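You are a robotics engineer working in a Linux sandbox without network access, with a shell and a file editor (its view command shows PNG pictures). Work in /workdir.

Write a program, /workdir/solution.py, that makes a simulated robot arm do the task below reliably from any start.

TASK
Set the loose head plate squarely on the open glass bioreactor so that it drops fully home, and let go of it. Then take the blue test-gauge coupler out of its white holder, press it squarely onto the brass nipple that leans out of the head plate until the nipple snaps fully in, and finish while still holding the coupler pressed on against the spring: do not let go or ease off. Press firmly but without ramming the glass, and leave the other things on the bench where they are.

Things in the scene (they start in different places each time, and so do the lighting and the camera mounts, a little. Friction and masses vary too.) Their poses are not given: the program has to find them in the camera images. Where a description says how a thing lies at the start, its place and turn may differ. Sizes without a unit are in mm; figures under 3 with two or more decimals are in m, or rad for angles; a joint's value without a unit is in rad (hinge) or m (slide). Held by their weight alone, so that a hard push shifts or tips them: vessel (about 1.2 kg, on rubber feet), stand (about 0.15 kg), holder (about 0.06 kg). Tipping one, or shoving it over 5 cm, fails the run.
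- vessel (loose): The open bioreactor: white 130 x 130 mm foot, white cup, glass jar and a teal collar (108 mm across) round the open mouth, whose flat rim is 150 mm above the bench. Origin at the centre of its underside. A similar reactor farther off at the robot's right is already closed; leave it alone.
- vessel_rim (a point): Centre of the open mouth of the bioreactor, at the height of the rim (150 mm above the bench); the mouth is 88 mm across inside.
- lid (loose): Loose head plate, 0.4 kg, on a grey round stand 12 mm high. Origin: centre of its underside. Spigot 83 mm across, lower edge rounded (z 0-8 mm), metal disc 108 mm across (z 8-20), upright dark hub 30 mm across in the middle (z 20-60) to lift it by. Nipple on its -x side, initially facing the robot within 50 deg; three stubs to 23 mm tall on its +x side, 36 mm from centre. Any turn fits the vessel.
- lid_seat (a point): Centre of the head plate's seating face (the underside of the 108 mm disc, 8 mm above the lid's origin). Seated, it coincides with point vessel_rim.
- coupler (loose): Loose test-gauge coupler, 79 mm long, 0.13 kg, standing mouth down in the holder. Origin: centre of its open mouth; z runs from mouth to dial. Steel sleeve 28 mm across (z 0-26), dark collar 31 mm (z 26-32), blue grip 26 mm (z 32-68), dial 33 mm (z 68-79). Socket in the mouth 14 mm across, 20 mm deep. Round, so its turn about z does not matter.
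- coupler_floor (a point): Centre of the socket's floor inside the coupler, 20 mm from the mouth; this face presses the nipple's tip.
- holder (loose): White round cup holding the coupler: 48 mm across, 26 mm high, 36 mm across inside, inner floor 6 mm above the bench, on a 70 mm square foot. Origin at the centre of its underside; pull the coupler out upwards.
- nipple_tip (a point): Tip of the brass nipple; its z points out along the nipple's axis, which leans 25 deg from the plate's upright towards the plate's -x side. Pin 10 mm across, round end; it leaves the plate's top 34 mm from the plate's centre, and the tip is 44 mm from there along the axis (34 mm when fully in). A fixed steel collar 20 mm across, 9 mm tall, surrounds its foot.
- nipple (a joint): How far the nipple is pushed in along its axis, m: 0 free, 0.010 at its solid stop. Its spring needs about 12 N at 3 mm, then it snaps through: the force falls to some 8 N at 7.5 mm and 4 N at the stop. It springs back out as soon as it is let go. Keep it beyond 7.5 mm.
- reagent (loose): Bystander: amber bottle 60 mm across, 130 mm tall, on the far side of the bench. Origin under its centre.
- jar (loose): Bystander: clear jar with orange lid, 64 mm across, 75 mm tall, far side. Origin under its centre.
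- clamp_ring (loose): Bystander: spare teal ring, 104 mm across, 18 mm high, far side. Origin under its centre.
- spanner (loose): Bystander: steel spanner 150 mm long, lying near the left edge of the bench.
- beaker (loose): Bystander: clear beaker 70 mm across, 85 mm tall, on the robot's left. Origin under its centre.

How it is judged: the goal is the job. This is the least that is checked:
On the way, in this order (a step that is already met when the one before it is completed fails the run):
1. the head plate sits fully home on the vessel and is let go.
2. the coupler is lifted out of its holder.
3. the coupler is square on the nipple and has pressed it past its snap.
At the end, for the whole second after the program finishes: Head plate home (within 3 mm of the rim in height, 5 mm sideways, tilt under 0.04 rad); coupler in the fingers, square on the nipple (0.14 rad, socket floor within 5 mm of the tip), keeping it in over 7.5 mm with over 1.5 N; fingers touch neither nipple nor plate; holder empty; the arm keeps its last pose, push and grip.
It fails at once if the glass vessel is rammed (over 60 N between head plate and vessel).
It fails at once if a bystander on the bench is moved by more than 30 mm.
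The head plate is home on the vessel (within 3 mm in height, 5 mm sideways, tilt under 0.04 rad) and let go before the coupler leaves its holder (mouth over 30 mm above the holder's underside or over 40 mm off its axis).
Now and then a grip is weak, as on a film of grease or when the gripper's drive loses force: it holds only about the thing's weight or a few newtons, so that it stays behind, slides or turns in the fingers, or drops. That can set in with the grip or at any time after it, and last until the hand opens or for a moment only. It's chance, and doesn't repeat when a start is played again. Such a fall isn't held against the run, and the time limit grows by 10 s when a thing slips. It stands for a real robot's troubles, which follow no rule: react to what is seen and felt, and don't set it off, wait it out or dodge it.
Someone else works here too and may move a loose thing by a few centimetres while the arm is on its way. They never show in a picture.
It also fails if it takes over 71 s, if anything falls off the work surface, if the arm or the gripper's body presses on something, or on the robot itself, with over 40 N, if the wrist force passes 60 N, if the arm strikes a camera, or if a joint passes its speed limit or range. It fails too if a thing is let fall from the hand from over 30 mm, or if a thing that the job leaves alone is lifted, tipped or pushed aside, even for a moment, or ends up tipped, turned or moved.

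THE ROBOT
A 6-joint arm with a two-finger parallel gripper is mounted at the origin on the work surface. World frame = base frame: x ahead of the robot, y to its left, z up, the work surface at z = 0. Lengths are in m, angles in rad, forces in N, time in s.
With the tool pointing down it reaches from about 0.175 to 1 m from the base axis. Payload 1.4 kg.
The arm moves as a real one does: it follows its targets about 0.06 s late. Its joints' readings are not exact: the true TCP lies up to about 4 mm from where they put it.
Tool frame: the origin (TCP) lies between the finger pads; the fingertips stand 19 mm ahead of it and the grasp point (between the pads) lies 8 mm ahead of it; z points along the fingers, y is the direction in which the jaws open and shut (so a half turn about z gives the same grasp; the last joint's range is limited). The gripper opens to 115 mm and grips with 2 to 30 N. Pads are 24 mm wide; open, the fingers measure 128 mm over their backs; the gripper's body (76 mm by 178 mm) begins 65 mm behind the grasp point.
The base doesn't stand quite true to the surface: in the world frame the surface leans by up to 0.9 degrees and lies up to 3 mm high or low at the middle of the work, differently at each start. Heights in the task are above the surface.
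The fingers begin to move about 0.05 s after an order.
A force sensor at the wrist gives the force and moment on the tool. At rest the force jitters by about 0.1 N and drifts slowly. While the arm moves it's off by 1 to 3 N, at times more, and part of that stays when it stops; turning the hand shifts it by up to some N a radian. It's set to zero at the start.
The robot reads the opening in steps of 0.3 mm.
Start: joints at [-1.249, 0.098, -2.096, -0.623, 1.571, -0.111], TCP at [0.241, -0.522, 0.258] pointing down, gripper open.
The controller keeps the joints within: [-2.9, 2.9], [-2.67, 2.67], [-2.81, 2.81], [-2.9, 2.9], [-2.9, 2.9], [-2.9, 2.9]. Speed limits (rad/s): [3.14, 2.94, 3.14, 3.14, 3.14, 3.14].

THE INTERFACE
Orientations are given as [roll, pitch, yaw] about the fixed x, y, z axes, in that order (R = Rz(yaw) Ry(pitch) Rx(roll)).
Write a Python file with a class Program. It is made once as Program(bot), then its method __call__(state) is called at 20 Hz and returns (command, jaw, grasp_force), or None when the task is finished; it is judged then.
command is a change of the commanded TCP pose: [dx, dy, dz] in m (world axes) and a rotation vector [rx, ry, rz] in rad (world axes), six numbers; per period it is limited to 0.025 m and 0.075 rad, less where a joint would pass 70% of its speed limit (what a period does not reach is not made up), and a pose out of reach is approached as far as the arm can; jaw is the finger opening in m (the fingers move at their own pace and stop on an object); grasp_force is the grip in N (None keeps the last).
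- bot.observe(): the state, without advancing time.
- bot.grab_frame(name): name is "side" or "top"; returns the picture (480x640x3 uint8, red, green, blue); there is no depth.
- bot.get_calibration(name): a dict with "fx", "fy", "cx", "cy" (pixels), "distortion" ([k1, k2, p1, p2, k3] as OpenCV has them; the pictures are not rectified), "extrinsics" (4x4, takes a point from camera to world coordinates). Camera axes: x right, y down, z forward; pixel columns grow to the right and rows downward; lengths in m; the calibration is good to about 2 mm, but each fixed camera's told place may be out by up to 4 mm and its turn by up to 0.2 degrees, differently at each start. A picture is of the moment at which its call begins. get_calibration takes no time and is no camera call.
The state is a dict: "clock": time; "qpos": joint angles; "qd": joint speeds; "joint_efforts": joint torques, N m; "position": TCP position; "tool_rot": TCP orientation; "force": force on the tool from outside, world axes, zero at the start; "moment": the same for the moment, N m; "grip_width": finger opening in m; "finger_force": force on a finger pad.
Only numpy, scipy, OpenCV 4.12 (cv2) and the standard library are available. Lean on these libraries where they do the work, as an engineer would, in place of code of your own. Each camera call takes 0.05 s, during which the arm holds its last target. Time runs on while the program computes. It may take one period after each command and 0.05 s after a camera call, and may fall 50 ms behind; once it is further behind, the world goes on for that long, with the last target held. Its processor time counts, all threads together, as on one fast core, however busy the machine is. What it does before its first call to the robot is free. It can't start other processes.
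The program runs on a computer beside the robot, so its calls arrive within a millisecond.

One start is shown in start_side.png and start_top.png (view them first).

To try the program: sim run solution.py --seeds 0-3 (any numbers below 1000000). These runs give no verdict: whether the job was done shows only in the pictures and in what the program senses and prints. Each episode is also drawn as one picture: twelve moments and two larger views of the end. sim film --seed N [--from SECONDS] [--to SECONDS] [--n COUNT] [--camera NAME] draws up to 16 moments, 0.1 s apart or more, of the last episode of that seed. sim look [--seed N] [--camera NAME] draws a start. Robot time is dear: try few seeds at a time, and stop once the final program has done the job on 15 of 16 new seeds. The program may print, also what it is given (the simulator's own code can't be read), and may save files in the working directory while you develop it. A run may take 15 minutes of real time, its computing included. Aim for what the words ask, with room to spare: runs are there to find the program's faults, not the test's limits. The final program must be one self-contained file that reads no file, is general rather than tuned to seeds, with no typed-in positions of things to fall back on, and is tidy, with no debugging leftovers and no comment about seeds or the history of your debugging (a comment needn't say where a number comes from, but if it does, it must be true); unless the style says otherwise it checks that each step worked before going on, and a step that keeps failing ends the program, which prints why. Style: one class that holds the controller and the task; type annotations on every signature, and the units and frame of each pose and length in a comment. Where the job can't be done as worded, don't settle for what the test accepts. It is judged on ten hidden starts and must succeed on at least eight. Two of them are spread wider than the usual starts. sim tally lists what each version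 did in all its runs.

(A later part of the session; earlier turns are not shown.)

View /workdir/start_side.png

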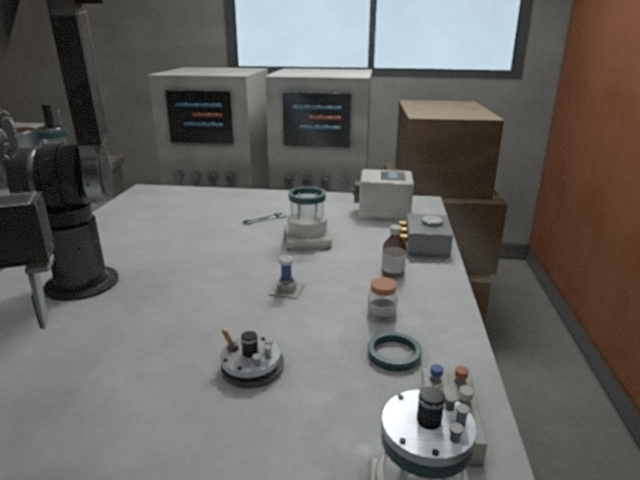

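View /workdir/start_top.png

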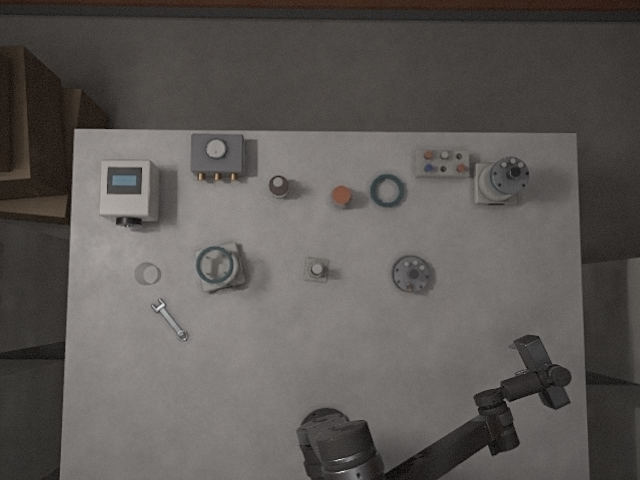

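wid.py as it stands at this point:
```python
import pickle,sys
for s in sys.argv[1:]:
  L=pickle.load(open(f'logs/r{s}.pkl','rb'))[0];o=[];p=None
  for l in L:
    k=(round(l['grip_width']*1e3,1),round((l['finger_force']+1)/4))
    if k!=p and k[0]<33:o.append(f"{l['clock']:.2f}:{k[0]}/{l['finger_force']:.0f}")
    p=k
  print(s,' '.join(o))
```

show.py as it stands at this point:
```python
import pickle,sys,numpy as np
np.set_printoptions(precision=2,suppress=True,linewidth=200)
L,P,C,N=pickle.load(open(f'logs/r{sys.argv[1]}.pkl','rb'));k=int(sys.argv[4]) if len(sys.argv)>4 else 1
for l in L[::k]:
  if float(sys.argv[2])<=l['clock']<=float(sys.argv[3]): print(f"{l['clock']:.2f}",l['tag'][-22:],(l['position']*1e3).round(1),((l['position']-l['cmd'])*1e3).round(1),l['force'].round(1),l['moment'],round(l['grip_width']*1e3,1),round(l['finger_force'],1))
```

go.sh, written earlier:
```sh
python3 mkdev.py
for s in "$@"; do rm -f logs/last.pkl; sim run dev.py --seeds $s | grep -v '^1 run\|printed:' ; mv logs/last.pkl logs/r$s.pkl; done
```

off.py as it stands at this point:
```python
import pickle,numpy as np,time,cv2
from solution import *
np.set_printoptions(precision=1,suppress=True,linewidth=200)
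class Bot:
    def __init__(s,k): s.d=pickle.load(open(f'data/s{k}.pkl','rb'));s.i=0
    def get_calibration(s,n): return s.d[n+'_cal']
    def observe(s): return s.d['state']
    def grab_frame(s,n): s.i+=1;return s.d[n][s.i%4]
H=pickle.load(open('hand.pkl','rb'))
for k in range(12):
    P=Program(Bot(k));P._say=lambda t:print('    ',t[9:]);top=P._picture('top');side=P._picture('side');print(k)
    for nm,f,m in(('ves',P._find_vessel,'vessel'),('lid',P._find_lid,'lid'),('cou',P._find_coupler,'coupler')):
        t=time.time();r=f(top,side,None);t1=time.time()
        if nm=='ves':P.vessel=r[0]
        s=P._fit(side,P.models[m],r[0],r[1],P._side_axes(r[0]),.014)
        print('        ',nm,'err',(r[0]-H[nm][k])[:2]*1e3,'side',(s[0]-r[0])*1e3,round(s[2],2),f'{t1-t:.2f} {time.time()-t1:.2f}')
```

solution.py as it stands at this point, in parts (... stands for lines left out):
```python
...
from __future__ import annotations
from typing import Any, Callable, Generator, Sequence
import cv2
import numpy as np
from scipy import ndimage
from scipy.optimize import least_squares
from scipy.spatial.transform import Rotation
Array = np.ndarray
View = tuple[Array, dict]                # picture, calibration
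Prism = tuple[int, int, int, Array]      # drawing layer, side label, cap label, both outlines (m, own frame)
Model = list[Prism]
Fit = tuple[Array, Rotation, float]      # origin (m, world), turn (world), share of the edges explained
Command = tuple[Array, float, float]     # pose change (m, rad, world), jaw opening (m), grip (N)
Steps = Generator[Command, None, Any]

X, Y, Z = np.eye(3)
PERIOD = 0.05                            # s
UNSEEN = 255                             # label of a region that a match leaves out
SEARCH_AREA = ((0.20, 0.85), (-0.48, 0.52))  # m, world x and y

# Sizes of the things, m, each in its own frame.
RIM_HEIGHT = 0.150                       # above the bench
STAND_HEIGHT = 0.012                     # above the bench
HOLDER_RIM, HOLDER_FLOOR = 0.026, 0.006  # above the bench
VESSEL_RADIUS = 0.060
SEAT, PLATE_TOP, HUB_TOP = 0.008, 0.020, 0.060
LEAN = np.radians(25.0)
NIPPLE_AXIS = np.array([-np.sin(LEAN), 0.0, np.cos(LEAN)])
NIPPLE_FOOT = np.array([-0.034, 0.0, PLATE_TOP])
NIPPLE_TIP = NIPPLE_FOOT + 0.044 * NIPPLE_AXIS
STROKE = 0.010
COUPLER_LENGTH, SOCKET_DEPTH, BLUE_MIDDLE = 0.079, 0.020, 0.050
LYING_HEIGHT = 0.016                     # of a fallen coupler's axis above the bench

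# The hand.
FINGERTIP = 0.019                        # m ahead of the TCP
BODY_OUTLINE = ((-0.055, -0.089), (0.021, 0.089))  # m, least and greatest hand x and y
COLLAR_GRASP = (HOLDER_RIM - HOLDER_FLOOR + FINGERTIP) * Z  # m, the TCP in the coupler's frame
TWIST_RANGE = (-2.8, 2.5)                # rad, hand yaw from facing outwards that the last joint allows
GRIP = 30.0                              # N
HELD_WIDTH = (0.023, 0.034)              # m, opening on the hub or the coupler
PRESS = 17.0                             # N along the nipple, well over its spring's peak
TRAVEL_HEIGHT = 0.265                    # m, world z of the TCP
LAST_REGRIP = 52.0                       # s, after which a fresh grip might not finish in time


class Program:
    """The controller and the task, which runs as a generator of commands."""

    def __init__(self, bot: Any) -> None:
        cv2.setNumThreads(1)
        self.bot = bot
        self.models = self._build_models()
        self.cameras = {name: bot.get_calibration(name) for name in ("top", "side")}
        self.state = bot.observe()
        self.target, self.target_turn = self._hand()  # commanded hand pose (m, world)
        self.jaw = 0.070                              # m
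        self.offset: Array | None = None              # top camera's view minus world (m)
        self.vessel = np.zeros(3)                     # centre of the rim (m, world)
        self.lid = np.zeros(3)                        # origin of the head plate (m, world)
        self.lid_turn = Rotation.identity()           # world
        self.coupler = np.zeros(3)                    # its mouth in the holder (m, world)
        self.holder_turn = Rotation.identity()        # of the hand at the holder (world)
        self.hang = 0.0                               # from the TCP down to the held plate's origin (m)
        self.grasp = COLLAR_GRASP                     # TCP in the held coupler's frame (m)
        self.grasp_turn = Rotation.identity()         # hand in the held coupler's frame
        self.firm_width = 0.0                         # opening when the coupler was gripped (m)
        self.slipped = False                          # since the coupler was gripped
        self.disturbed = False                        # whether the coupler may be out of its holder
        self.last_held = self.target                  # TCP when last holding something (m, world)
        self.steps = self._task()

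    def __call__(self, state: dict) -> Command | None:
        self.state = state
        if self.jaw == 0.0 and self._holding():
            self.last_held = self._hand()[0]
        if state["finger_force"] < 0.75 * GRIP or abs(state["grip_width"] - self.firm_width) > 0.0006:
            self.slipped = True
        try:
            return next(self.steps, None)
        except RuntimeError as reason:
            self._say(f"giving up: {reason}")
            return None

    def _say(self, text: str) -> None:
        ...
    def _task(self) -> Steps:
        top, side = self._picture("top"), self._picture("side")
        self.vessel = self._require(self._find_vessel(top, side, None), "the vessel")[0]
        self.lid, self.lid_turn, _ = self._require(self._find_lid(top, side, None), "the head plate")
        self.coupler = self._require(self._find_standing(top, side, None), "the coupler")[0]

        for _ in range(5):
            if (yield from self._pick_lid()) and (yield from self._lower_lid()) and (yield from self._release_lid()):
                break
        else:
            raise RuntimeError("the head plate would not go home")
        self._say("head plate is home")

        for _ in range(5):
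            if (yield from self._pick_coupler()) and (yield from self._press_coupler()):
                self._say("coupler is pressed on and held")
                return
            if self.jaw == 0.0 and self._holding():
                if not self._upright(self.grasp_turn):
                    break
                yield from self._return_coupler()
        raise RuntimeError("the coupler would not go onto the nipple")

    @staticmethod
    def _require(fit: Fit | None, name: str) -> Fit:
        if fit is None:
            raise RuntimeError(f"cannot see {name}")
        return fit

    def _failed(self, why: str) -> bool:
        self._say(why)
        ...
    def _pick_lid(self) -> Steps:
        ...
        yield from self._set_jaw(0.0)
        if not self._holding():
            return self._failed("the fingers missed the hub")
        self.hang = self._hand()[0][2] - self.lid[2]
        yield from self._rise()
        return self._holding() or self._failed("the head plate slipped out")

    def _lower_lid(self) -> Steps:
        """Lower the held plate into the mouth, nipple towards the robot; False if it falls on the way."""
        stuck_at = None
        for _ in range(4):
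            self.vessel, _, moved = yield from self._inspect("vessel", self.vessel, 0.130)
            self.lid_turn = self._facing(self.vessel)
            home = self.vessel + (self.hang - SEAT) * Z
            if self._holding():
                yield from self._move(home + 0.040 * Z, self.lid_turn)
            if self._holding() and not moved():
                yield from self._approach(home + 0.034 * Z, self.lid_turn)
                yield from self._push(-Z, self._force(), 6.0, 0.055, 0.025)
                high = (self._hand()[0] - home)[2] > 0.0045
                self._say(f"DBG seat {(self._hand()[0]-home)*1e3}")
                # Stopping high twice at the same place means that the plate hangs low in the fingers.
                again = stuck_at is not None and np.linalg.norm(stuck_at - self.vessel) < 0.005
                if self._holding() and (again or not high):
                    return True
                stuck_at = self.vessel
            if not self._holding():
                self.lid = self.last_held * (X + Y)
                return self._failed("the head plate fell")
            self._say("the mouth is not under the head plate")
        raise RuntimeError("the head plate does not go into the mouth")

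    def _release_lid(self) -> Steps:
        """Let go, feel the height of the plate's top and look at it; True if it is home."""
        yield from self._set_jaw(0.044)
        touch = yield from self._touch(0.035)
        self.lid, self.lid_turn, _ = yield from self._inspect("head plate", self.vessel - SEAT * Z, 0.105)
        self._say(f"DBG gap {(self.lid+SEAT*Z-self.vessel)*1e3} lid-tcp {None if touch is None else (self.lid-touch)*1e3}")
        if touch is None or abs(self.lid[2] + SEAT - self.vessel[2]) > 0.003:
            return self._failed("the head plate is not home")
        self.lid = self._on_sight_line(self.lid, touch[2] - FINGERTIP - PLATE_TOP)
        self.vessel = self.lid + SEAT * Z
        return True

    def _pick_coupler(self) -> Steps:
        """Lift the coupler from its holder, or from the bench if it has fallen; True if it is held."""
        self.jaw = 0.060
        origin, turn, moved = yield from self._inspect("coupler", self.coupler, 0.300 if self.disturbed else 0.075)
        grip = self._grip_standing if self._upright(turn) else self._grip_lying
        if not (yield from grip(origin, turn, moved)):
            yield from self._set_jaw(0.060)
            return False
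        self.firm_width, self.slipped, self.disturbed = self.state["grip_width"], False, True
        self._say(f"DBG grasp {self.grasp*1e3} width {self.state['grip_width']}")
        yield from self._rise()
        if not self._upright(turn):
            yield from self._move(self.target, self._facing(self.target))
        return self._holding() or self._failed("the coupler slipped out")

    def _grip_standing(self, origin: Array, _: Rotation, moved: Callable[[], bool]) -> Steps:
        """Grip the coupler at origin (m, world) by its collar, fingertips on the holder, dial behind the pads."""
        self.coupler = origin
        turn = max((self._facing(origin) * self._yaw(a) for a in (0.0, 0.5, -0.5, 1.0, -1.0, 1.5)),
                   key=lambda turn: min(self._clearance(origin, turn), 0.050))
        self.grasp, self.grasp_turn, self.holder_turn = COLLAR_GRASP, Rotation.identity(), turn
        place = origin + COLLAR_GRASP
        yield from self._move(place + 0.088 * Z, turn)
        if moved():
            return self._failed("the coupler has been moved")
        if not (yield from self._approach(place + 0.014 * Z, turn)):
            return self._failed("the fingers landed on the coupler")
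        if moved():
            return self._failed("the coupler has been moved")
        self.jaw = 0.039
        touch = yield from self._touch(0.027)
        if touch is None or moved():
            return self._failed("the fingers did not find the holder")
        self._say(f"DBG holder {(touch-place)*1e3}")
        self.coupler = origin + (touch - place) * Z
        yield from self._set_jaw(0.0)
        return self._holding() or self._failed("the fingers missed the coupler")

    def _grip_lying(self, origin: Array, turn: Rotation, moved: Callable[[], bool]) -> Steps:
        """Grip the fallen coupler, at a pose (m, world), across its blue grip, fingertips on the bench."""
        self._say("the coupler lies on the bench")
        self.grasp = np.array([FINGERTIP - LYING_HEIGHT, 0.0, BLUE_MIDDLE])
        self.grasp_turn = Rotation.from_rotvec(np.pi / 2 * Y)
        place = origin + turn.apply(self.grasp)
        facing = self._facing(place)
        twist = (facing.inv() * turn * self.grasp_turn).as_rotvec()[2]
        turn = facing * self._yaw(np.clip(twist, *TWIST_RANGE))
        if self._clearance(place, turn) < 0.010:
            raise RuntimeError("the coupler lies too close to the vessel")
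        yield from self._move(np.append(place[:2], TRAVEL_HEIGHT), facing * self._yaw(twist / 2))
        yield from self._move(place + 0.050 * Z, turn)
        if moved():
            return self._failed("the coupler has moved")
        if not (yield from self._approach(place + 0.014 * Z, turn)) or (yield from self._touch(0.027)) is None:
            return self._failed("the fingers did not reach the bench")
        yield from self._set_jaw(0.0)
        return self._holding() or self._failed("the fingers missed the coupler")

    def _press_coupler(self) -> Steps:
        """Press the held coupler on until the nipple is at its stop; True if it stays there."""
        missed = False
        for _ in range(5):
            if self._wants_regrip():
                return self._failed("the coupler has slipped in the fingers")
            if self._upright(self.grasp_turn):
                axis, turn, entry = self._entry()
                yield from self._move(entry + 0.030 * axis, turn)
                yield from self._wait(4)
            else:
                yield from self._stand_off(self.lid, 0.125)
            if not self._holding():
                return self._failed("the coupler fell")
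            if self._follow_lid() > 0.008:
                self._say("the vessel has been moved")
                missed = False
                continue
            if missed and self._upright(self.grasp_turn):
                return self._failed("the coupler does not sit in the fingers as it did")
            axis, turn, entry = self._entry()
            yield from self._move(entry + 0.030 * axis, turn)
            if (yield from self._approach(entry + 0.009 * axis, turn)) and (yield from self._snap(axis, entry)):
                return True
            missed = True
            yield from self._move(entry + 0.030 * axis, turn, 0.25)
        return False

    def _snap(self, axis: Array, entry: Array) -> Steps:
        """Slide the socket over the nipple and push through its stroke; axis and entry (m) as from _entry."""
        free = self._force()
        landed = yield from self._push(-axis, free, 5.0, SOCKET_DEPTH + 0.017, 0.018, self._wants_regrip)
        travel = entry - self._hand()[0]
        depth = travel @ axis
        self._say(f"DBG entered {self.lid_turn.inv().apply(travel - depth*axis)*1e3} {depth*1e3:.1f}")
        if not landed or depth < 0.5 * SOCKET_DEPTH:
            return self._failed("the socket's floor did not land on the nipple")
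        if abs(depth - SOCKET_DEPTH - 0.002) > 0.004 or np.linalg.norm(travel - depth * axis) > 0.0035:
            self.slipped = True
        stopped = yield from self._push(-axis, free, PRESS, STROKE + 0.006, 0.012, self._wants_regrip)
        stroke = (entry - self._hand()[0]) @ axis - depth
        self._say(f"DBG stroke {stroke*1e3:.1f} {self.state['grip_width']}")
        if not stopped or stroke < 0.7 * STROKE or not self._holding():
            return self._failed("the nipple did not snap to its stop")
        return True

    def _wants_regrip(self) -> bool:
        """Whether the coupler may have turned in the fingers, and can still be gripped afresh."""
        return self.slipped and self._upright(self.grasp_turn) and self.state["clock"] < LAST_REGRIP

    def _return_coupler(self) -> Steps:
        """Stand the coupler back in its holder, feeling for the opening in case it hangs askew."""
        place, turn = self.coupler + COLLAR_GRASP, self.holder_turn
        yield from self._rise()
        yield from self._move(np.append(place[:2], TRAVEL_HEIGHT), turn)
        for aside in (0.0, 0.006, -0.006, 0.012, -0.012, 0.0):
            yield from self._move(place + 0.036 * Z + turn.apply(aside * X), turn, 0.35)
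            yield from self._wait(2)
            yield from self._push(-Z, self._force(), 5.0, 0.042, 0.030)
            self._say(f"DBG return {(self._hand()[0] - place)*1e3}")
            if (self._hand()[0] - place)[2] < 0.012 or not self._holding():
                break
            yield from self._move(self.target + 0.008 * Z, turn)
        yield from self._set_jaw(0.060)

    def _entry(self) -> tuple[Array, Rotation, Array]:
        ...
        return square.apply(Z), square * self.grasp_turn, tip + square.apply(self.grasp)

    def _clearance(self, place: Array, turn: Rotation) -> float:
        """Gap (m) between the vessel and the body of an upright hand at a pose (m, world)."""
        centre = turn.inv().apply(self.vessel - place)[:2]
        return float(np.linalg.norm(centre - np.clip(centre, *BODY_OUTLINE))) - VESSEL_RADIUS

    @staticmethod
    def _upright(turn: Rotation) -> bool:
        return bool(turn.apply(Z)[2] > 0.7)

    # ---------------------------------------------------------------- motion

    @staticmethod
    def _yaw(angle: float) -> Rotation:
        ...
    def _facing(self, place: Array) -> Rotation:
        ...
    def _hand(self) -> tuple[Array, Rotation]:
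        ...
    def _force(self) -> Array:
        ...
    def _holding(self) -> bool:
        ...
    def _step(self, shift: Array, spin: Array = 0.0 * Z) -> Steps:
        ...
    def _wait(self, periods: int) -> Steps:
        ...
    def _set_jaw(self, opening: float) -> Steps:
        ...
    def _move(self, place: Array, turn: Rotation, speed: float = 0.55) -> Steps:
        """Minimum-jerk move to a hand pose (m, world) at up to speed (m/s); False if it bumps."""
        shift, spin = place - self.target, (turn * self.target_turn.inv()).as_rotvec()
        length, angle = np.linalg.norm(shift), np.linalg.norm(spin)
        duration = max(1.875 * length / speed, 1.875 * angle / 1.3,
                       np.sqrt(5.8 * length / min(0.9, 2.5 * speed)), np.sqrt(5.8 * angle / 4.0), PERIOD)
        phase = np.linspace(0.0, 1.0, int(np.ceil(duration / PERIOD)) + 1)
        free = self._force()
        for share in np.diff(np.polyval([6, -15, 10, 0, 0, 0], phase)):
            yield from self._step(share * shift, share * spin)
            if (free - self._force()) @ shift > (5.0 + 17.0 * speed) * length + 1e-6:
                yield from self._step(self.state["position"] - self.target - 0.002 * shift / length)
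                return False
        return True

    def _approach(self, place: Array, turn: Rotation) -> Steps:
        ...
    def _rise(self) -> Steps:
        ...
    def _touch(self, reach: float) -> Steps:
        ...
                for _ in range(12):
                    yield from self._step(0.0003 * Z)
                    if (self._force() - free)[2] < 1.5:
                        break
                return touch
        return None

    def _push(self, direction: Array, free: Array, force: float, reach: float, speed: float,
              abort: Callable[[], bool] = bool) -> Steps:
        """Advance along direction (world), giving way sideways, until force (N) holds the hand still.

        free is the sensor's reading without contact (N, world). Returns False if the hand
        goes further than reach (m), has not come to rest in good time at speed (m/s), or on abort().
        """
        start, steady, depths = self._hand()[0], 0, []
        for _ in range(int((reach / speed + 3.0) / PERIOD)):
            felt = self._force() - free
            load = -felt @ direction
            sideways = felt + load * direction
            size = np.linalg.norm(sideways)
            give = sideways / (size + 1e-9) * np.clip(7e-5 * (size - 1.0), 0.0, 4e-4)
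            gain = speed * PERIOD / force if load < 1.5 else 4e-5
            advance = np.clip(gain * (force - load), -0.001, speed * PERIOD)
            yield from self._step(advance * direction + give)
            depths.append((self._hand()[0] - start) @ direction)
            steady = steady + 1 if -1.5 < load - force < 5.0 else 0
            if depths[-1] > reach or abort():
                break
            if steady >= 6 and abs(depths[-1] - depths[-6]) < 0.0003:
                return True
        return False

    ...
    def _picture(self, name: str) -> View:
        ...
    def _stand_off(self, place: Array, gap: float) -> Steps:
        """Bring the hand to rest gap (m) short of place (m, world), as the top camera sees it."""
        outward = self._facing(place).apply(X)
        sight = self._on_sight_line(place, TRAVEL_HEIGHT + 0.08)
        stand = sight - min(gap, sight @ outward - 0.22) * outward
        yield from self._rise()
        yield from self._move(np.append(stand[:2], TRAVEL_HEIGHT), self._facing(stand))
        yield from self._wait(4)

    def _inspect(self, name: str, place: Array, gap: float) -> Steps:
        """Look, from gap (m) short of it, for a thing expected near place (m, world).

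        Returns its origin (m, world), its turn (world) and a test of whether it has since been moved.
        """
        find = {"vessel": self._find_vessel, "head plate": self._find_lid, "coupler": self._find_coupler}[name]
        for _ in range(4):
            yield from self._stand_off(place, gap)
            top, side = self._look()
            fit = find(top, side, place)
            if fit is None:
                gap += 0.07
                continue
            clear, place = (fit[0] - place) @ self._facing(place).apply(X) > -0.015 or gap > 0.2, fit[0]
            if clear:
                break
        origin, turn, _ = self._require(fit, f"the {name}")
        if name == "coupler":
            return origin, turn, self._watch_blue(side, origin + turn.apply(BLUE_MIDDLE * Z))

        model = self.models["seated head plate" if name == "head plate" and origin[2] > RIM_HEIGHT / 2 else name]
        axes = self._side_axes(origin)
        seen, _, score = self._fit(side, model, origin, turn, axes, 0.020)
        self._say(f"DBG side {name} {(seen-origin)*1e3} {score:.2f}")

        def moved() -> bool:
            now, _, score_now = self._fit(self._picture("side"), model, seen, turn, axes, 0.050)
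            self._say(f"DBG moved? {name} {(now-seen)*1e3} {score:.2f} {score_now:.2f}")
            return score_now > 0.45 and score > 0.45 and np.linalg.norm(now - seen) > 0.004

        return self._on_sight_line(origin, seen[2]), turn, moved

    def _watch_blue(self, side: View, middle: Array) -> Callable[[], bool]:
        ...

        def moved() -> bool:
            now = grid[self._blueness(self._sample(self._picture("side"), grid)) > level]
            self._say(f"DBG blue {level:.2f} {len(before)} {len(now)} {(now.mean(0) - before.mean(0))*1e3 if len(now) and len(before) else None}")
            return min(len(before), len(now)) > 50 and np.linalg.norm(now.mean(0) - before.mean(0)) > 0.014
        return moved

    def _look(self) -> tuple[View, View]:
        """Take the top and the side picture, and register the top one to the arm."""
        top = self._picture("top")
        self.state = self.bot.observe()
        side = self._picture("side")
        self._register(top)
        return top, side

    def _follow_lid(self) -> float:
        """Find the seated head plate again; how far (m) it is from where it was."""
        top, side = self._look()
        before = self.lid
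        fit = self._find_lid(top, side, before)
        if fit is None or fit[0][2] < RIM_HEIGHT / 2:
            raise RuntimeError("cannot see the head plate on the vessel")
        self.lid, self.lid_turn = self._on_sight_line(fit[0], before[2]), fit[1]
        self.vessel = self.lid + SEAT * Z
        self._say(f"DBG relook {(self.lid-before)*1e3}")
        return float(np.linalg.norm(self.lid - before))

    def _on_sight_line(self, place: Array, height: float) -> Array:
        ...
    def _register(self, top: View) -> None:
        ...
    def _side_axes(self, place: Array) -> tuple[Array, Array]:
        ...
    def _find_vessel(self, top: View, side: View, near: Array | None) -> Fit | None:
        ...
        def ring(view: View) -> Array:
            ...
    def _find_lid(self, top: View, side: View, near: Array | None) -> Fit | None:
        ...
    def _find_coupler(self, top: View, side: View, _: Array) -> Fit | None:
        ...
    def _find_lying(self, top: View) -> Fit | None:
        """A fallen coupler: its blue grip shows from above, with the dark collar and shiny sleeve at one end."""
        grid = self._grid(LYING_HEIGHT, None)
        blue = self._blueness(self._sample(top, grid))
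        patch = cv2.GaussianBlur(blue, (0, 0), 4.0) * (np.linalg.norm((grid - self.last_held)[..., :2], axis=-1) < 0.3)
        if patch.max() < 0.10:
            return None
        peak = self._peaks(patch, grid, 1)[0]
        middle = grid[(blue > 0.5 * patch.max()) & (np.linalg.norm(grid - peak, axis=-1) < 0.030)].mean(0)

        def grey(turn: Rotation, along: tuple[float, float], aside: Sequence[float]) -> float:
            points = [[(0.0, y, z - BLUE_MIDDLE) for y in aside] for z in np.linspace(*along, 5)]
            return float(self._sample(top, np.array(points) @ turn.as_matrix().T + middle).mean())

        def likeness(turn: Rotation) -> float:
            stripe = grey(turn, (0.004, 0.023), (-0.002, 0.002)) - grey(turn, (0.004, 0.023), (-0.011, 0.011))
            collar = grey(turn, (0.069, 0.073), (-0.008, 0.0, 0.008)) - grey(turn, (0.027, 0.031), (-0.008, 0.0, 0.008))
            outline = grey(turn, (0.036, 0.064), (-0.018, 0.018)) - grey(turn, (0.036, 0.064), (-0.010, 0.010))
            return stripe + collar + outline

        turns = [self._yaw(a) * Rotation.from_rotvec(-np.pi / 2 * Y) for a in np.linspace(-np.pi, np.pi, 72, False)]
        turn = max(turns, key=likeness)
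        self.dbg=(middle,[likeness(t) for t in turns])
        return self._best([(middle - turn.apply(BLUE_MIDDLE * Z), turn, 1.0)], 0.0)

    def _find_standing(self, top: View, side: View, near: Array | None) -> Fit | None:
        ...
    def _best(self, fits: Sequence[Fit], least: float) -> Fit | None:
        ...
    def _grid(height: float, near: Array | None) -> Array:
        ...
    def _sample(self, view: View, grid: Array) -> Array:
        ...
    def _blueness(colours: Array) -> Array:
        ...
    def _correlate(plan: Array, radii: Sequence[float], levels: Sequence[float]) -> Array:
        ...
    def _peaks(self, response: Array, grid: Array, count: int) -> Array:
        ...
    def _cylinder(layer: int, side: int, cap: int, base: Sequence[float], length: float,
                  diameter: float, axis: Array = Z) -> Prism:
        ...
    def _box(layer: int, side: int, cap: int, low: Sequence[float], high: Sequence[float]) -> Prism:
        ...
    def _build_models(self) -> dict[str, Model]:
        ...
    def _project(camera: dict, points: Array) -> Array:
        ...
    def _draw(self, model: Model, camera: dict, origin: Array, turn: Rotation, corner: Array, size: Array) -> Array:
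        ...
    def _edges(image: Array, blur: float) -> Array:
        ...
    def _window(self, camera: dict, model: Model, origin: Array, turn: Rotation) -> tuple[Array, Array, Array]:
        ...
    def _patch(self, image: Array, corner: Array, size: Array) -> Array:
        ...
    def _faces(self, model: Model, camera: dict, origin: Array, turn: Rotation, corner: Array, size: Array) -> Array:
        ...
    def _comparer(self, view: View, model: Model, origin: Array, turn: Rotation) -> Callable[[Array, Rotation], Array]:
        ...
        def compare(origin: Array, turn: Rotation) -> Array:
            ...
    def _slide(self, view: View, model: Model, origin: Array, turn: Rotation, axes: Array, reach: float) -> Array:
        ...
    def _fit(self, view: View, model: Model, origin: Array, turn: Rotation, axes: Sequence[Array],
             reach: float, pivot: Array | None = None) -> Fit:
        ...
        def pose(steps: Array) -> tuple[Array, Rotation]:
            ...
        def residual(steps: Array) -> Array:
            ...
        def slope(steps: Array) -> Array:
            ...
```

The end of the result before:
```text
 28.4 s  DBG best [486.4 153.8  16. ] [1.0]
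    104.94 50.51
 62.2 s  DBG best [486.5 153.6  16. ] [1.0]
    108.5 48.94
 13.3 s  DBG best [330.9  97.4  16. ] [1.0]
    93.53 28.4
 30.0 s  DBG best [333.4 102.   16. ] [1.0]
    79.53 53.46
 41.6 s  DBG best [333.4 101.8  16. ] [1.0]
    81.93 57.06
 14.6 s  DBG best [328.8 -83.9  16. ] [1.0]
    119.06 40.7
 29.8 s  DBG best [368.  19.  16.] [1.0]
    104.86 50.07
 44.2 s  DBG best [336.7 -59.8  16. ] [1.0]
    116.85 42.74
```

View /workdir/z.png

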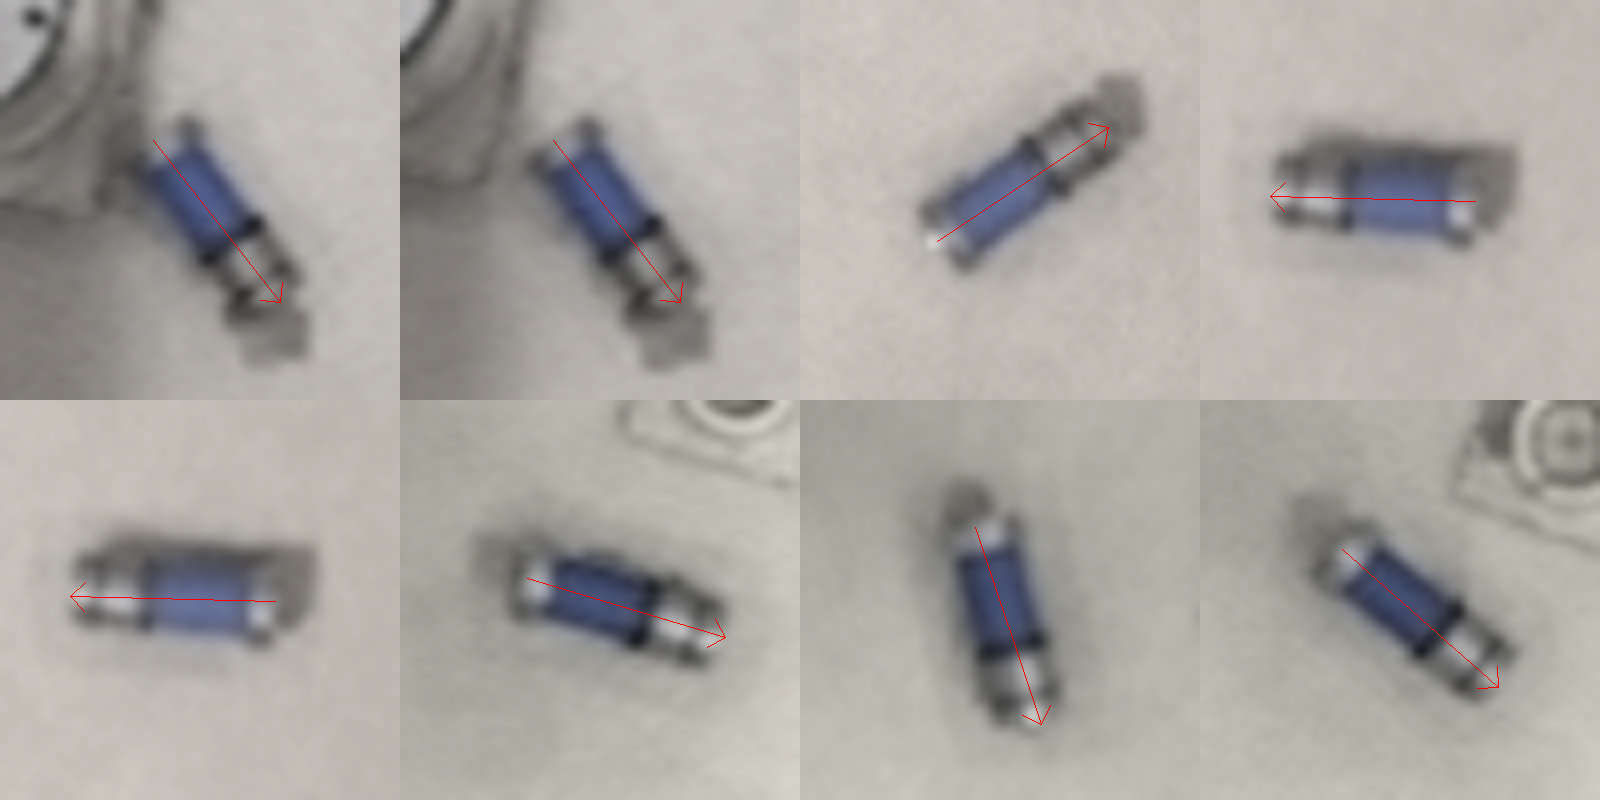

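```bash
cd /workdir; python3 - <<'E'
s=open('solution.py').read()
def cut(a,b,new):
    global s
    i=s.index(a);j=s.index(b,i);s=s[:i]+new+s[j:]
cut("        duration = max(1.875","            yield from self._step(share * shift",'''        share = np.polyval(MINIMUM_JERK, np.linspace(0.0, 1.0, 41))
        path = self.target + np.outer(share, shift)
        base = np.arctan2(path[:, 1], path[:, 0])
        swing = 40.0 * np.abs(np.diff([base, base - share * spin[2]])).max()  # of the first and the last joint
        duration = max(1.875 * length / speed, 1.875 * angle / 1.35, swing / 1.9, PERIOD,
                       np.sqrt(5.8 * length / min(0.9, 2.5 * speed)), np.sqrt(5.8 * angle / 4.0))
        phase = np.linspace(0.0, 1.0, int(np.ceil(duration / PERIOD)) + 1)
        free = self._force()
        for share in np.diff(np.polyval(MINIMUM_JERK, phase)):
''')
s=s.replace("UNSEEN = 255 ","MINIMUM_JERK = (6, -15, 10, 0, 0, 0)     # share of a move done, as a polynomial in its phase\nUNSEEN = 255 ")
open('solution.py','w').write(s)
E
F='grep -v DBG.best\|DBG.reg\|moved?\|DBG.side\|DBG.blue'
FAULT="('_press_coupler',0.5,'open',0.4)" bash go.sh 7 | $F;  FAULT="('_lower_lid',0.5,'open',0.4)" bash go.sh 11 | $F; FAULT="('_snap',0.2,'weak',30)" bash go.sh 8 | $F
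```

```text
seed 7: ran (30.82 s, 0.72 s of it while the program computed)
  peaks (forces smoothed over 0.04 s; joint_speed as a share of its limit): {'wrist_N': 10.26, 'joint_speed': 0.58}
     12.9 s  DBG seat [1.5 0.5 1.8]
     16.6 s  DBG gap [1.3 0.5 1.3] lid-tcp [  0.8   0.2 -41.8]
     16.6 s  head plate is home
     23.2 s  DBG holder [-0.  -0.1  0.6]
     23.5 s  DBG grasp [ 0.  0. 39.] width 0.029841999999999997
     26.4 s  the coupler fell
     28.3 s  the coupler lies on the bench
     28.3 s  giving up: the coupler lies too close to the vessel
seed 7 drawn, picture: /workdir/pics/film_31_7.png
seed 11: ran (46.4 s, 2.5 s of it while the program computed)
  peaks (forces smoothed over 0.04 s; joint_speed as a share of its limit): {'wrist_N': 17.59, 'joint_speed': 0.49}
     10.9 s  the head plate fell
     24.7 s  DBG seat [ 0.9 -0.8  3.4]
     28.4 s  DBG gap [-0.1  0.   2.2] lid-tcp [ -0.2   0.2 -39.5]
     28.4 s  head plate is home
     35.2 s  DBG holder [-0.  -0.1 -1.5]
     35.5 s  DBG grasp [ 0.  0. 39.] width 0.029841999999999997
     38.4 s  DBG relook [ 0.5 -0.5  0. ]
     42.0 s  DBG entered [-0.9  0.1 -0.4] 21.4
     44.0 s  DBG stroke 10.8 0.030188999999999997
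     44.0 s  coupler is pressed on and held
seed 11 drawn, picture: /workdir/pics/film_32_11.png
seed 8: ran (58.83 s, 0.68 s of it while the program computed)
  peaks (forces smoothed over 0.04 s; joint_speed as a share of its limit): {'wrist_N': 14.8, 'joint_speed': 0.72}; upsets: ['vessel was moved 16 mm at 11.9 s']
     12.8 s  DBG seat [1.2 0.6 8.5]
     12.8 s  the mouth is not under the head plate
     18.6 s  DBG seat [1.2 0.6 0.6]
     21.8 s  DBG gap [1.3 1.  0.9] lid-tcp [  1.    0.8 -45.5]
     21.8 s  head plate is home
     28.3 s  DBG holder [ 0.3 -0.1  2.3]
     28.6 s  DBG grasp [ 0.  0. 39.] width 0.030188999999999997
     31.6 s  DBG relook [1.2 0.2 0. ]
     33.3 s  DBG entered [-0.4  0.  -0.2] -5.6
     33.3 s  the socket's floor did not land on the nipple
     33.8 s  the coupler has slipped in the fingers
     38.4 s  DBG return [ 0.5 -0.3  5.5]
     46.2 s  DBG holder [ 0.3 -0.2  2.4]
     46.5 s  DBG grasp [ 0.  0. 39.] width 0.030188999999999997
     49.6 s  DBG relook [-0.1  0.   0. ]
     53.8 s  DBG entered [-0.1  0.  -0. ] 22.9
     56.5 s  DBG stroke 12.7 0.029841999999999997
     56.5 s  coupler is pressed on and held
seed 8 drawn, picture: /workdir/pics/film_33_8.png
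```

```bash
cd /workdir; python3 wid.py 8 11; python3 - <<'E'
import pickle,numpy as np
L=pickle.load(open('logs/r8.pkl','rb'))[0];l=max(L,key=lambda l:abs(l['qd']).max());print(l['clock'],l['tag'],l['qd'],l['qpos'])
exec(open('/workdir/off.py').read().split('for k in range(12)')[0])
R={}
for k in range(12):
    P=Program(Bot(k));P._say=lambda t:0;top,side=P._picture('top'),P._picture('side');o,t,_=P._find_vessel(top,side,None)
    for h in(14,16,18,20):
        m=[P._cylinder(0,1,2,(0,0,-h),h,108),P._cylinder(1,-3,4,(0,0,-h),h,88)];f=P._fit(side,m,o,t,P._side_axes(o),.014);R.setdefault(h,[]).append((f[2]*100,f[0][2]*1e3))
for h in R:print(h,np.mean(R[h],0))
E
python3 show.py 8 50.5 56.6 4
```

```text
8 6.12:29.5/26 6.17:29.5/30 28.52:30.2/30 28.73:29.8/31 33.30:31.9/2 38.40:30.9/30 46.50:30.2/30 46.70:30.2/28 52.73:29.8/27 54.02:29.8/30
11 7.38:29.5/27 7.42:29.5/30 9.78:30.2/0 9.82:22.9/0 9.88:14.9/0 9.93:7.3/0 9.97:2.4/0 10.03:1.0/0 10.07:0.3/0 11.14:3.8/0 11.19:10.4/0 11.24:17.7/0 11.29:25.3/0 17.43:29.5/27 17.48:29.5/30 35.42:30.2/30 35.47:29.8/30 42.35:30.2/30
42.25 _pick_coupler/_grip_standing/_move [ 0.02336992  2.11140078  0.22905983 -1.775342   -0.0033183   0.20707624] [-0.34368719 -0.58783733 -2.71812518 -0.56635131  1.57087362 -0.22830081]
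14 [ 69.1 147.3]
16 [ 73.3 148.8]
18 [ 70.7 150.3]
20 [ 61.  151.6]
50.67 oupler/_approach/_move [502.5 283.2 246.2] [-0.1 -0.1 -1.1] [ 1.1  0.1 -1.4] [-0.14  0.29 -0.01] 30.2 27.1
50.88 oupler/_approach/_wait [502.5 283.4 246.8] [-0.1  0.  -0.5] [ 1.2  0.1 -1.2] [-0.14  0.28 -0.01] 30.2 27.1
51.08 ss_coupler/_snap/_push [502.8 283.5 247.8] [-0.4 -0.2  2. ] [ 0.9 -0.1 -1.1] [-0.14  0.28 -0.01] 30.2 27.1
51.27 ss_coupler/_snap/_push [504.1 284.2 244.5] [-0.3 -0.2  1.9] [ 1.1  0.3 -1.4] [-0.15  0.3   0.  ] 30.2 27.1
51.48 ss_coupler/_snap/_push [505.4 284.9 240.5] [-0.4 -0.2  1.1] [ 1.1 -0.  -1.1] [-0.13  0.29  0.  ] 30.2 27.1
51.67 ss_coupler/_snap/_push [506.7 285.7 237.4] [-0.4 -0.2  1.3] [ 0.9  0.4 -1.3] [-0.15  0.29 -0.  ] 30.2 27.1
51.88 ss_coupler/_snap/_push [508.  286.4 234.2] [-0.4 -0.2  1.2] [ 1.1  0.3 -1.1] [-0.15  0.28 -0.  ] 30.2 27.1
52.08 ss_coupler/_snap/_push [509.3 287.1 231. ] [-0.4 -0.2  1.2] [ 1.   0.2 -1.1] [-0.14  0.3  -0.  ] 30.2 27.1
52.27 ss_coupler/_snap/_push [510.6 287.9 227.8] [-0.4 -0.2  1.2] [ 1.   0.  -1.2] [-0.13  0.29 -0.01] 30.2 27.1
52.48 ss_coupler/_snap/_push [511.9 288.6 224.6] [-0.4 -0.2  1.2] [ 1.2  0.4 -1.1] [-0.14  0.3  -0.01] 30.2 27.1
52.67 ss_coupler/_snap/_push [513.2 289.3 221.4] [-0.4 -0.2  1.1] [ 1.   0.2 -1.3] [-0.14  0.29 -0.  ] 30.2 27.1
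52.88 ss_coupler/_snap/_push [514.3 289.9 219.7] [0.3 0.2 0.5] [ 0.1 -0.   1.4] [-0.09  0.28  0.02] 29.8 27.1
53.08 ss_coupler/_snap/_push [514.3 289.9 219.7] [0.1 0.1 0.9] [ 0.1 -0.1  1.1] [-0.11  0.3   0.01] 29.8 27.1
53.27 ss_coupler/_snap/_push [514.4 289.9 219.5] [0.1 0.  0.9] [0.  0.1 1.5] [-0.07  0.26  0.02] 29.8 27.1
53.48 ss_coupler/_snap/_push [514.4 289.9 218.8] [-0.1 -0.1  0.5] [-0.2 -0.3  2.2] [-0.08  0.3   0.02] 29.8 27.1
53.67 ss_coupler/_snap/_push [514.4 289.9 218.5] [-0.1 -0.1  0.4] [-0.3 -0.3  2.3] [-0.1   0.3   0.01] 29.8 27.1
53.88 ss_coupler/_snap/_push [514.6 290.  218.3] [-0.2 -0.1  1.2] [-0.4 -0.8  2.4] [-0.13  0.29  0.  ] 29.8 27.1
54.08 ss_coupler/_snap/_push [515.7 290.6 216.4] [ 0.  -0.   1.1] [-0.7 -1.   4.8] [-0.09  0.19 -0.  ] 29.8 30.0
54.27 ss_coupler/_snap/_push [516.5 291.  215.5] [0.3 0.1 1.5] [-2.5 -2.   7.1] [-0.17  0.35  0.  ] 29.8 30.0
54.48 ss_coupler/_snap/_push [516.9 291.3 214.6] [0.3 0.1 1.7] [-3.8 -2.4  8.1] [-0.21  0.45  0.  ] 29.8 30.0
54.67 ss_coupler/_snap/_push [517.2 291.5 213.8] [0.3 0.1 1.7] [-4.1 -2.6  8.3] [-0.24  0.48  0.01] 29.8 30.0
54.88 ss_coupler/_snap/_push [517.6 291.6 212.9] [0.3 0.1 1.7] [-3.9 -2.6  8.2] [-0.21  0.45  0.  ] 29.8 30.0
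55.08 ss_coupler/_snap/_push [517.9 291.8 212. ] [0.3 0.1 1.7] [-3.2 -2.3  7.7] [-0.19  0.41  0.01] 29.8 30.0
55.27 ss_coupler/_snap/_push [518.3 292.  210.8] [0.2 0.1 1.5] [-2.4 -1.6  6.7] [-0.14  0.33  0.01] 29.8 30.0
55.48 ss_coupler/_snap/_push [518.7 292.3 209.4] [0.2 0.1 1.4] [-0.9 -0.8  5.2] [-0.08  0.19  0.  ] 29.8 30.0
55.67 ss_coupler/_snap/_push [519.  292.5 207.3] [-0.2 -0.1  0.9] [-3.  -2.1  7. ] [-0.19  0.4   0.  ] 29.8 30.0
55.88 ss_coupler/_snap/_push [519.5 292.8 207.2] [0.5 0.2 1.4] [-7.6 -4.4 11.1] [-0.43  0.89  0.02] 29.8 30.0
56.08 ss_coupler/_snap/_push [519.5 292.7 207.2] [0.8 0.3 2.1] [-6.9 -4.  10.4] [-0.39  0.8   0.02] 29.8 30.0
56.27 ss_coupler/_snap/_push [519.4 292.7 207.1] [1.1 0.5 2.5] [-7.  -4.2 11.7] [-0.36  0.73  0.  ] 29.8 30.0
56.48 ss_coupler/_snap/_push [519.3 292.6 207. ] [1.2 0.5 2.7] [-6.4 -4.  12.1] [-0.33  0.61  0.  ] 29.8 30.0
```

```bash
cd /workdir; python3 - <<'E'
import pickle,numpy as np
np.set_printoptions(precision=2,suppress=True,linewidth=200)
for s in (5,1,11,0,8):
    L=pickle.load(open(f'logs/r{s}.pkl','rb'))[0];q=np.array([l['qpos'] for l in L]);i=q[:,2].argmin()
    print(s,q.min(0),q.max(0),L[i]['tag'],L[i]['position'],'end',q[-1],np.hypot(*L[-1]['position'][:2]).round(3))
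E
```

```text
5 [-1.25 -0.75 -2.81 -1.52  1.57 -0.3 ] [ 0.3   0.51 -2.08 -0.34  1.68  0.51] _press_coupler/_push [ 0.35 -0.13  0.22] end [-0.57 -0.15 -2.81 -1.52  1.67 -0.21] 0.383
1 [-1.25 -0.52 -2.68 -1.53  1.57 -0.25] [ 0.26  0.6  -1.95 -0.49  1.65  0.04] _press_coupler/_move [ 0.39 -0.14  0.27] end [-0.52  0.   -2.66 -1.53  1.64 -0.16] 0.445
11 [-1.25 -0.64 -2.68 -1.55  1.56 -0.23] [ 0.34  0.66 -1.78 -0.39  1.65  0.45] _press_coupler/_move [ 0.35 -0.23  0.26] end [-0.76  0.03 -2.66 -1.55  1.64 -0.15] 0.447
0 [-1.25 -0.53 -2.59 -1.42  1.57 -0.18] [ 0.13  0.63 -1.85 -0.48  1.63  0.48] _pick_coupler/_move [0.38 0.04 0.21] end [ 0.1   0.3  -2.25 -1.41  1.63 -0.12] 0.616
8 [-1.25 -1.18 -2.73 -1.48  1.57 -0.29] [ 0.42  0.59 -1.9   0.02  1.63  0.05] _pick_coupler/_grip_standing/_move [ 0.27 -0.03  0.24] end [ 0.39  0.31 -2.3  -1.48  1.62 -0.11] 0.596
```

```bash
cd /workdir; python3 - <<'E'
s=open('solution.py').read()
def cut(a,b,new):
    global s
    i=s.index(a);j=s.index(b,i);s=s[:i]+new+s[j:]
def rep(a,b):
    global s
    assert a in s,a
    s=s.replace(a,b)
cut("    def _lower_lid(","    def _release_lid",'''    def _lower_lid(self) -> Steps:
        """Lower the held plate into the vessel's mouth; False if it falls on the way."""
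        stuck_at = None
        for _ in range(4):
            yield from self._stand_off(self.vessel, 0.130)
            if not self._holding():
                break
            self.vessel, _, moved = yield from self._inspect("vessel", self.vessel, 0.130)
            home, turn = self.vessel + (self.hang - SEAT) * Z, self._seating_turn()
            yield from self._move(home + 0.040 * Z, turn)
            if self._holding() and not moved():
                yield from self._approach(home + 0.034 * Z, turn)
                yield from self._push(-Z, self._force(), 6.0, 0.055, 0.025)
                high = (self._hand()[0] - home)[2] > 0.0045
                self._say(f"DBG seat {(self._hand()[0]-home)*1e3}")
                # Stopping high twice at the same place means that the plate hangs low in the fingers.
                again = stuck_at is not None and np.linalg.norm(stuck_at - self.vessel) < 0.005
                if self._holding() and (again or not high):
                    return True
                stuck_at = self.vessel
            if not self._holding():
                break
            self._say("the head plate did not drop into the mouth")
        else:
            raise RuntimeError("the head plate does not go into the mouth")
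        self.lid = self.last_held * (X + Y)
        return self._failed("the head plate fell")

    def _seating_turn(self) -> Rotation:
        """The plate's turn (world): nipple towards the robot, or to the side where the elbow cannot fold that far."""
        aside = np.interp(np.hypot(*self.vessel[:2]), (0.40, 0.58), (1.4, 0.0))
        return self._facing(self.vessel) * self._yaw(-np.copysign(aside, self.vessel[1]))

''')
rep("self.vessel[2]) > 0.003:","self.vessel[2]) > 0.004:")
rep('''        self.vessel = self.lid + SEAT * Z
        return True''','''        self.vessel, self.vessel_offset = self.lid + SEAT * Z, self.offset
        return True''')
rep('''        self.vessel = np.zeros(3) ''','''        self.vessel_offset = self.offset              # the same, as measured beside the vessel (m)
        self.vessel = np.zeros(3) ''')
cut("        grip = self._grip_standing","    def _grip_standing",'''        grip = self._grip_standing if self._upright(turn) else self._grip_lying
        gripped = yield from grip(origin, turn, moved)
        if gripped:
            self.disturbed = True
        else:
            yield from self._set_jaw(0.060)
        self._say(f"DBG grasp width {self.state['grip_width']}")
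        yield from self._rise()
        if not self._upright(turn):
            yield from self._move(self.target, self._facing(self.target))
        return gripped and (self._holding() or self._failed("the coupler slipped out"))

''')
rep('''            if self._wants_regrip():
                return self._failed("the coupler has slipped in the fingers")
''','')
cut("    def _snap(","    def _return_coupler",'''    def _snap(self, axis: Array, entry: Array) -> Steps:
        """Slide the socket over the nipple and push through its stroke; axis and entry (m) as from _entry."""
        free = self._force()
        landed = yield from self._push(-axis, free, 5.0, SOCKET_DEPTH + 0.022, 0.018)
        depth = (entry - self._hand()[0]) @ axis
        aside = np.linalg.norm(np.cross(self.target - entry, axis))
        self._say(f"DBG entered aside {aside*1e3:.1f} depth {depth*1e3:.1f}")
        if not landed or depth < 0.5 * SOCKET_DEPTH:
            return self._failed("the socket's floor did not land on the nipple")
        # A coupler that has turned in the fingers forces the hand aside as it slides on.
        if aside > 0.0015 and self._upright(self.grasp_turn) and self.state["clock"] < LAST_REGRIP:
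            return self._failed("the coupler went on askew")
        stopped = yield from self._push(-axis, free, PRESS, 2.0 * STROKE, 0.012)
        stroke = (entry - self._hand()[0]) @ axis - depth
        self._say(f"DBG stroke {stroke*1e3:.1f} aside {np.linalg.norm(np.cross(self.target - entry, axis))*1e3:.1f}")
        if not stopped or stroke < 0.7 * STROKE or not self._holding():
            return self._failed("the nipple did not snap to its stop")
        return True

''')
rep("LAST_REGRIP = 52.0","LAST_REGRIP = 46.0")
cut("        self.firm_width = 0.0","        self.disturbed = False","")
cut('        if state["finger_force"]',"        try:","")
rep('''speed: float,
              abort: Callable[[], bool] = bool) -> Steps:''','speed: float) -> Steps:')
rep("has not come to rest in good time at speed (m/s), or on abort().","or has not come to rest in good time at speed (m/s).")
rep(" or abort():",":")
cut("        centre = turn.inv()","    @staticmethod\n    def _upright",'''        centre = turn.inv().apply(self.vessel - place)[:2]
        return float(min(np.linalg.norm(centre - np.clip(centre, *box)) for box in BODY_OUTLINE)) - VESSEL_RADIUS

''')
cut("BODY_OUTLINE = ","COLLAR_GRASP","""BODY_OUTLINE = (((-0.022, -0.089), (0.022, 0.089)),  # m, least and greatest hand x and y of the body
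                ((-0.055, -0.020), (0.022, 0.020)))  # and of its bracket
""")
rep("VESSEL_RADIUS = 0.060","VESSEL_RADIUS = 0.055")
rep("(place, turn) < 0.010","(place, turn) < 0.003")
rep("outward - 0.22)","outward - 0.25)")
rep('''        top, side = self._look()
        before = self.lid
''','''        top, side, before = self._picture("top"), self._picture("side"), self.lid
        self.offset = self.vessel_offset
''')
cut("    def _look(","    def _follow_lid","")
rep('''            top, side = self._look()
''','''            top, side = self._picture("top"), self._picture("side")
            self._register(top)
''')
rep("        self.dbg=(middle,[likeness(t) for t in turns])\n","")
open('solution.py','w').write(s)
E
F='grep -v DBG.best\|DBG.reg\|moved?\|DBG.side\|DBG.blue'
FAULT="('_press_coupler',0.5,'open',0.4)" bash go.sh 7 | $F;  bash go.sh 5 10 | $F; python3 wid.py 5 10
```

```text
seed 7: ran (50.53 s, 0.62 s of it while the program computed)
  peaks (forces smoothed over 0.04 s; joint_speed as a share of its limit): {'wrist_N': 30.34, 'joint_speed': 0.54}
     13.3 s  DBG seat [1.5 0.6 1.8]
     16.9 s  DBG gap [1.2 0.7 0.9] lid-tcp [  0.7   0.4 -42.1]
     16.9 s  head plate is home
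     23.4 s  DBG holder [-0.   0.1  0.6]
     23.7 s  DBG grasp width 0.030188999999999997
     26.6 s  the coupler fell
     28.4 s  the coupler lies on the bench
     34.7 s  DBG grasp width 0.025331
     39.9 s  DBG relook [0.1 0.  0. ]
     45.4 s  DBG entered aside 0.8 depth 24.7
     48.2 s  DBG stroke 11.0 aside 3.0
     48.2 s  coupler is pressed on and held
seed 7 drawn, picture: /workdir/pics/film_34_7.png
seed 5: ran (36.41 s, 0.51 s of it while the program computed)
  peaks (forces smoothed over 0.04 s; joint_speed as a share of its limit): {'wrist_N': 15.73, 'joint_speed': 0.69}
     14.6 s  DBG seat [ 0.9 -0.5  1.8]
     18.7 s  DBG gap [-0.   0.5  0.9] lid-tcp [ -0.8   1.  -40.3]
     18.7 s  head plate is home
     24.9 s  DBG holder [0.1 0.2 0.8]
     25.2 s  DBG grasp width 0.030188999999999997
     28.0 s  DBG relook [ 0.  -0.1 -0. ]
     31.6 s  DBG entered aside 0.0 depth 21.8
     34.1 s  DBG stroke 10.6 aside 1.3
     34.1 s  coupler is pressed on and held
seed 5 drawn, picture: /workdir/pics/film_35_5.png
seed 10: ran (65.13 s, 1.07 s of it while the program computed)
  peaks (forces smoothed over 0.04 s; joint_speed as a share of its limit): {'wrist_N': 16.87, 'joint_speed': 0.64}
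     14.2 s  DBG seat [ 1.  -1.   4.6]
     14.2 s  the head plate did not drop into the mouth
     20.0 s  DBG seat [ 1.1 -1.   6.3]
     24.1 s  DBG gap [ 0.1 -0.3  1.4] lid-tcp [ -0.6   0.4 -38.2]
     24.1 s  head plate is home
     30.5 s  DBG holder [ 0.4 -0.1  3.7]
     30.8 s  DBG grasp width 0.029841999999999997
     33.6 s  DBG relook [-0.  -0.1  0. ]
     40.3 s  DBG entered aside 0.0 depth 30.6
     40.3 s  the socket's floor did not land on the nipple
     41.3 s  DBG relook [ 0.6 -0.3  0. ]
     41.3 s  the coupler does not sit in the fingers as it did
     46.1 s  DBG return [ 1.  -0.   0.2]
     54.0 s  DBG holder [ 0.5 -0.   3.9]
     54.3 s  DBG grasp width 0.029841999999999997
     57.1 s  DBG relook [-0.  0.  0.]
     60.6 s  DBG entered aside 0.0 depth 21.5
     62.8 s  DBG stroke 11.0 aside 0.4
     62.8 s  coupler is pressed on and held
seed 10 drawn, picture: /workdir/pics/film_36_10.png
5 6.94:29.5/27 6.99:29.5/30 25.17:30.2/29 25.37:30.5/10 25.42:30.9/6 27.47:29.8/30
10 6.99:29.5/26 7.04:29.5/30 30.73:30.2/31 30.77:29.8/31 30.93:30.2/21 30.98:30.2/16 40.08:29.8/30 45.49:29.8/38 45.64:29.8/33 45.69:29.8/32 45.84:29.8/33 45.99:29.8/33 46.04:29.8/33 54.24:30.2/29 54.29:29.8/29 54.39:29.8/29 62.40:29.8/29
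```

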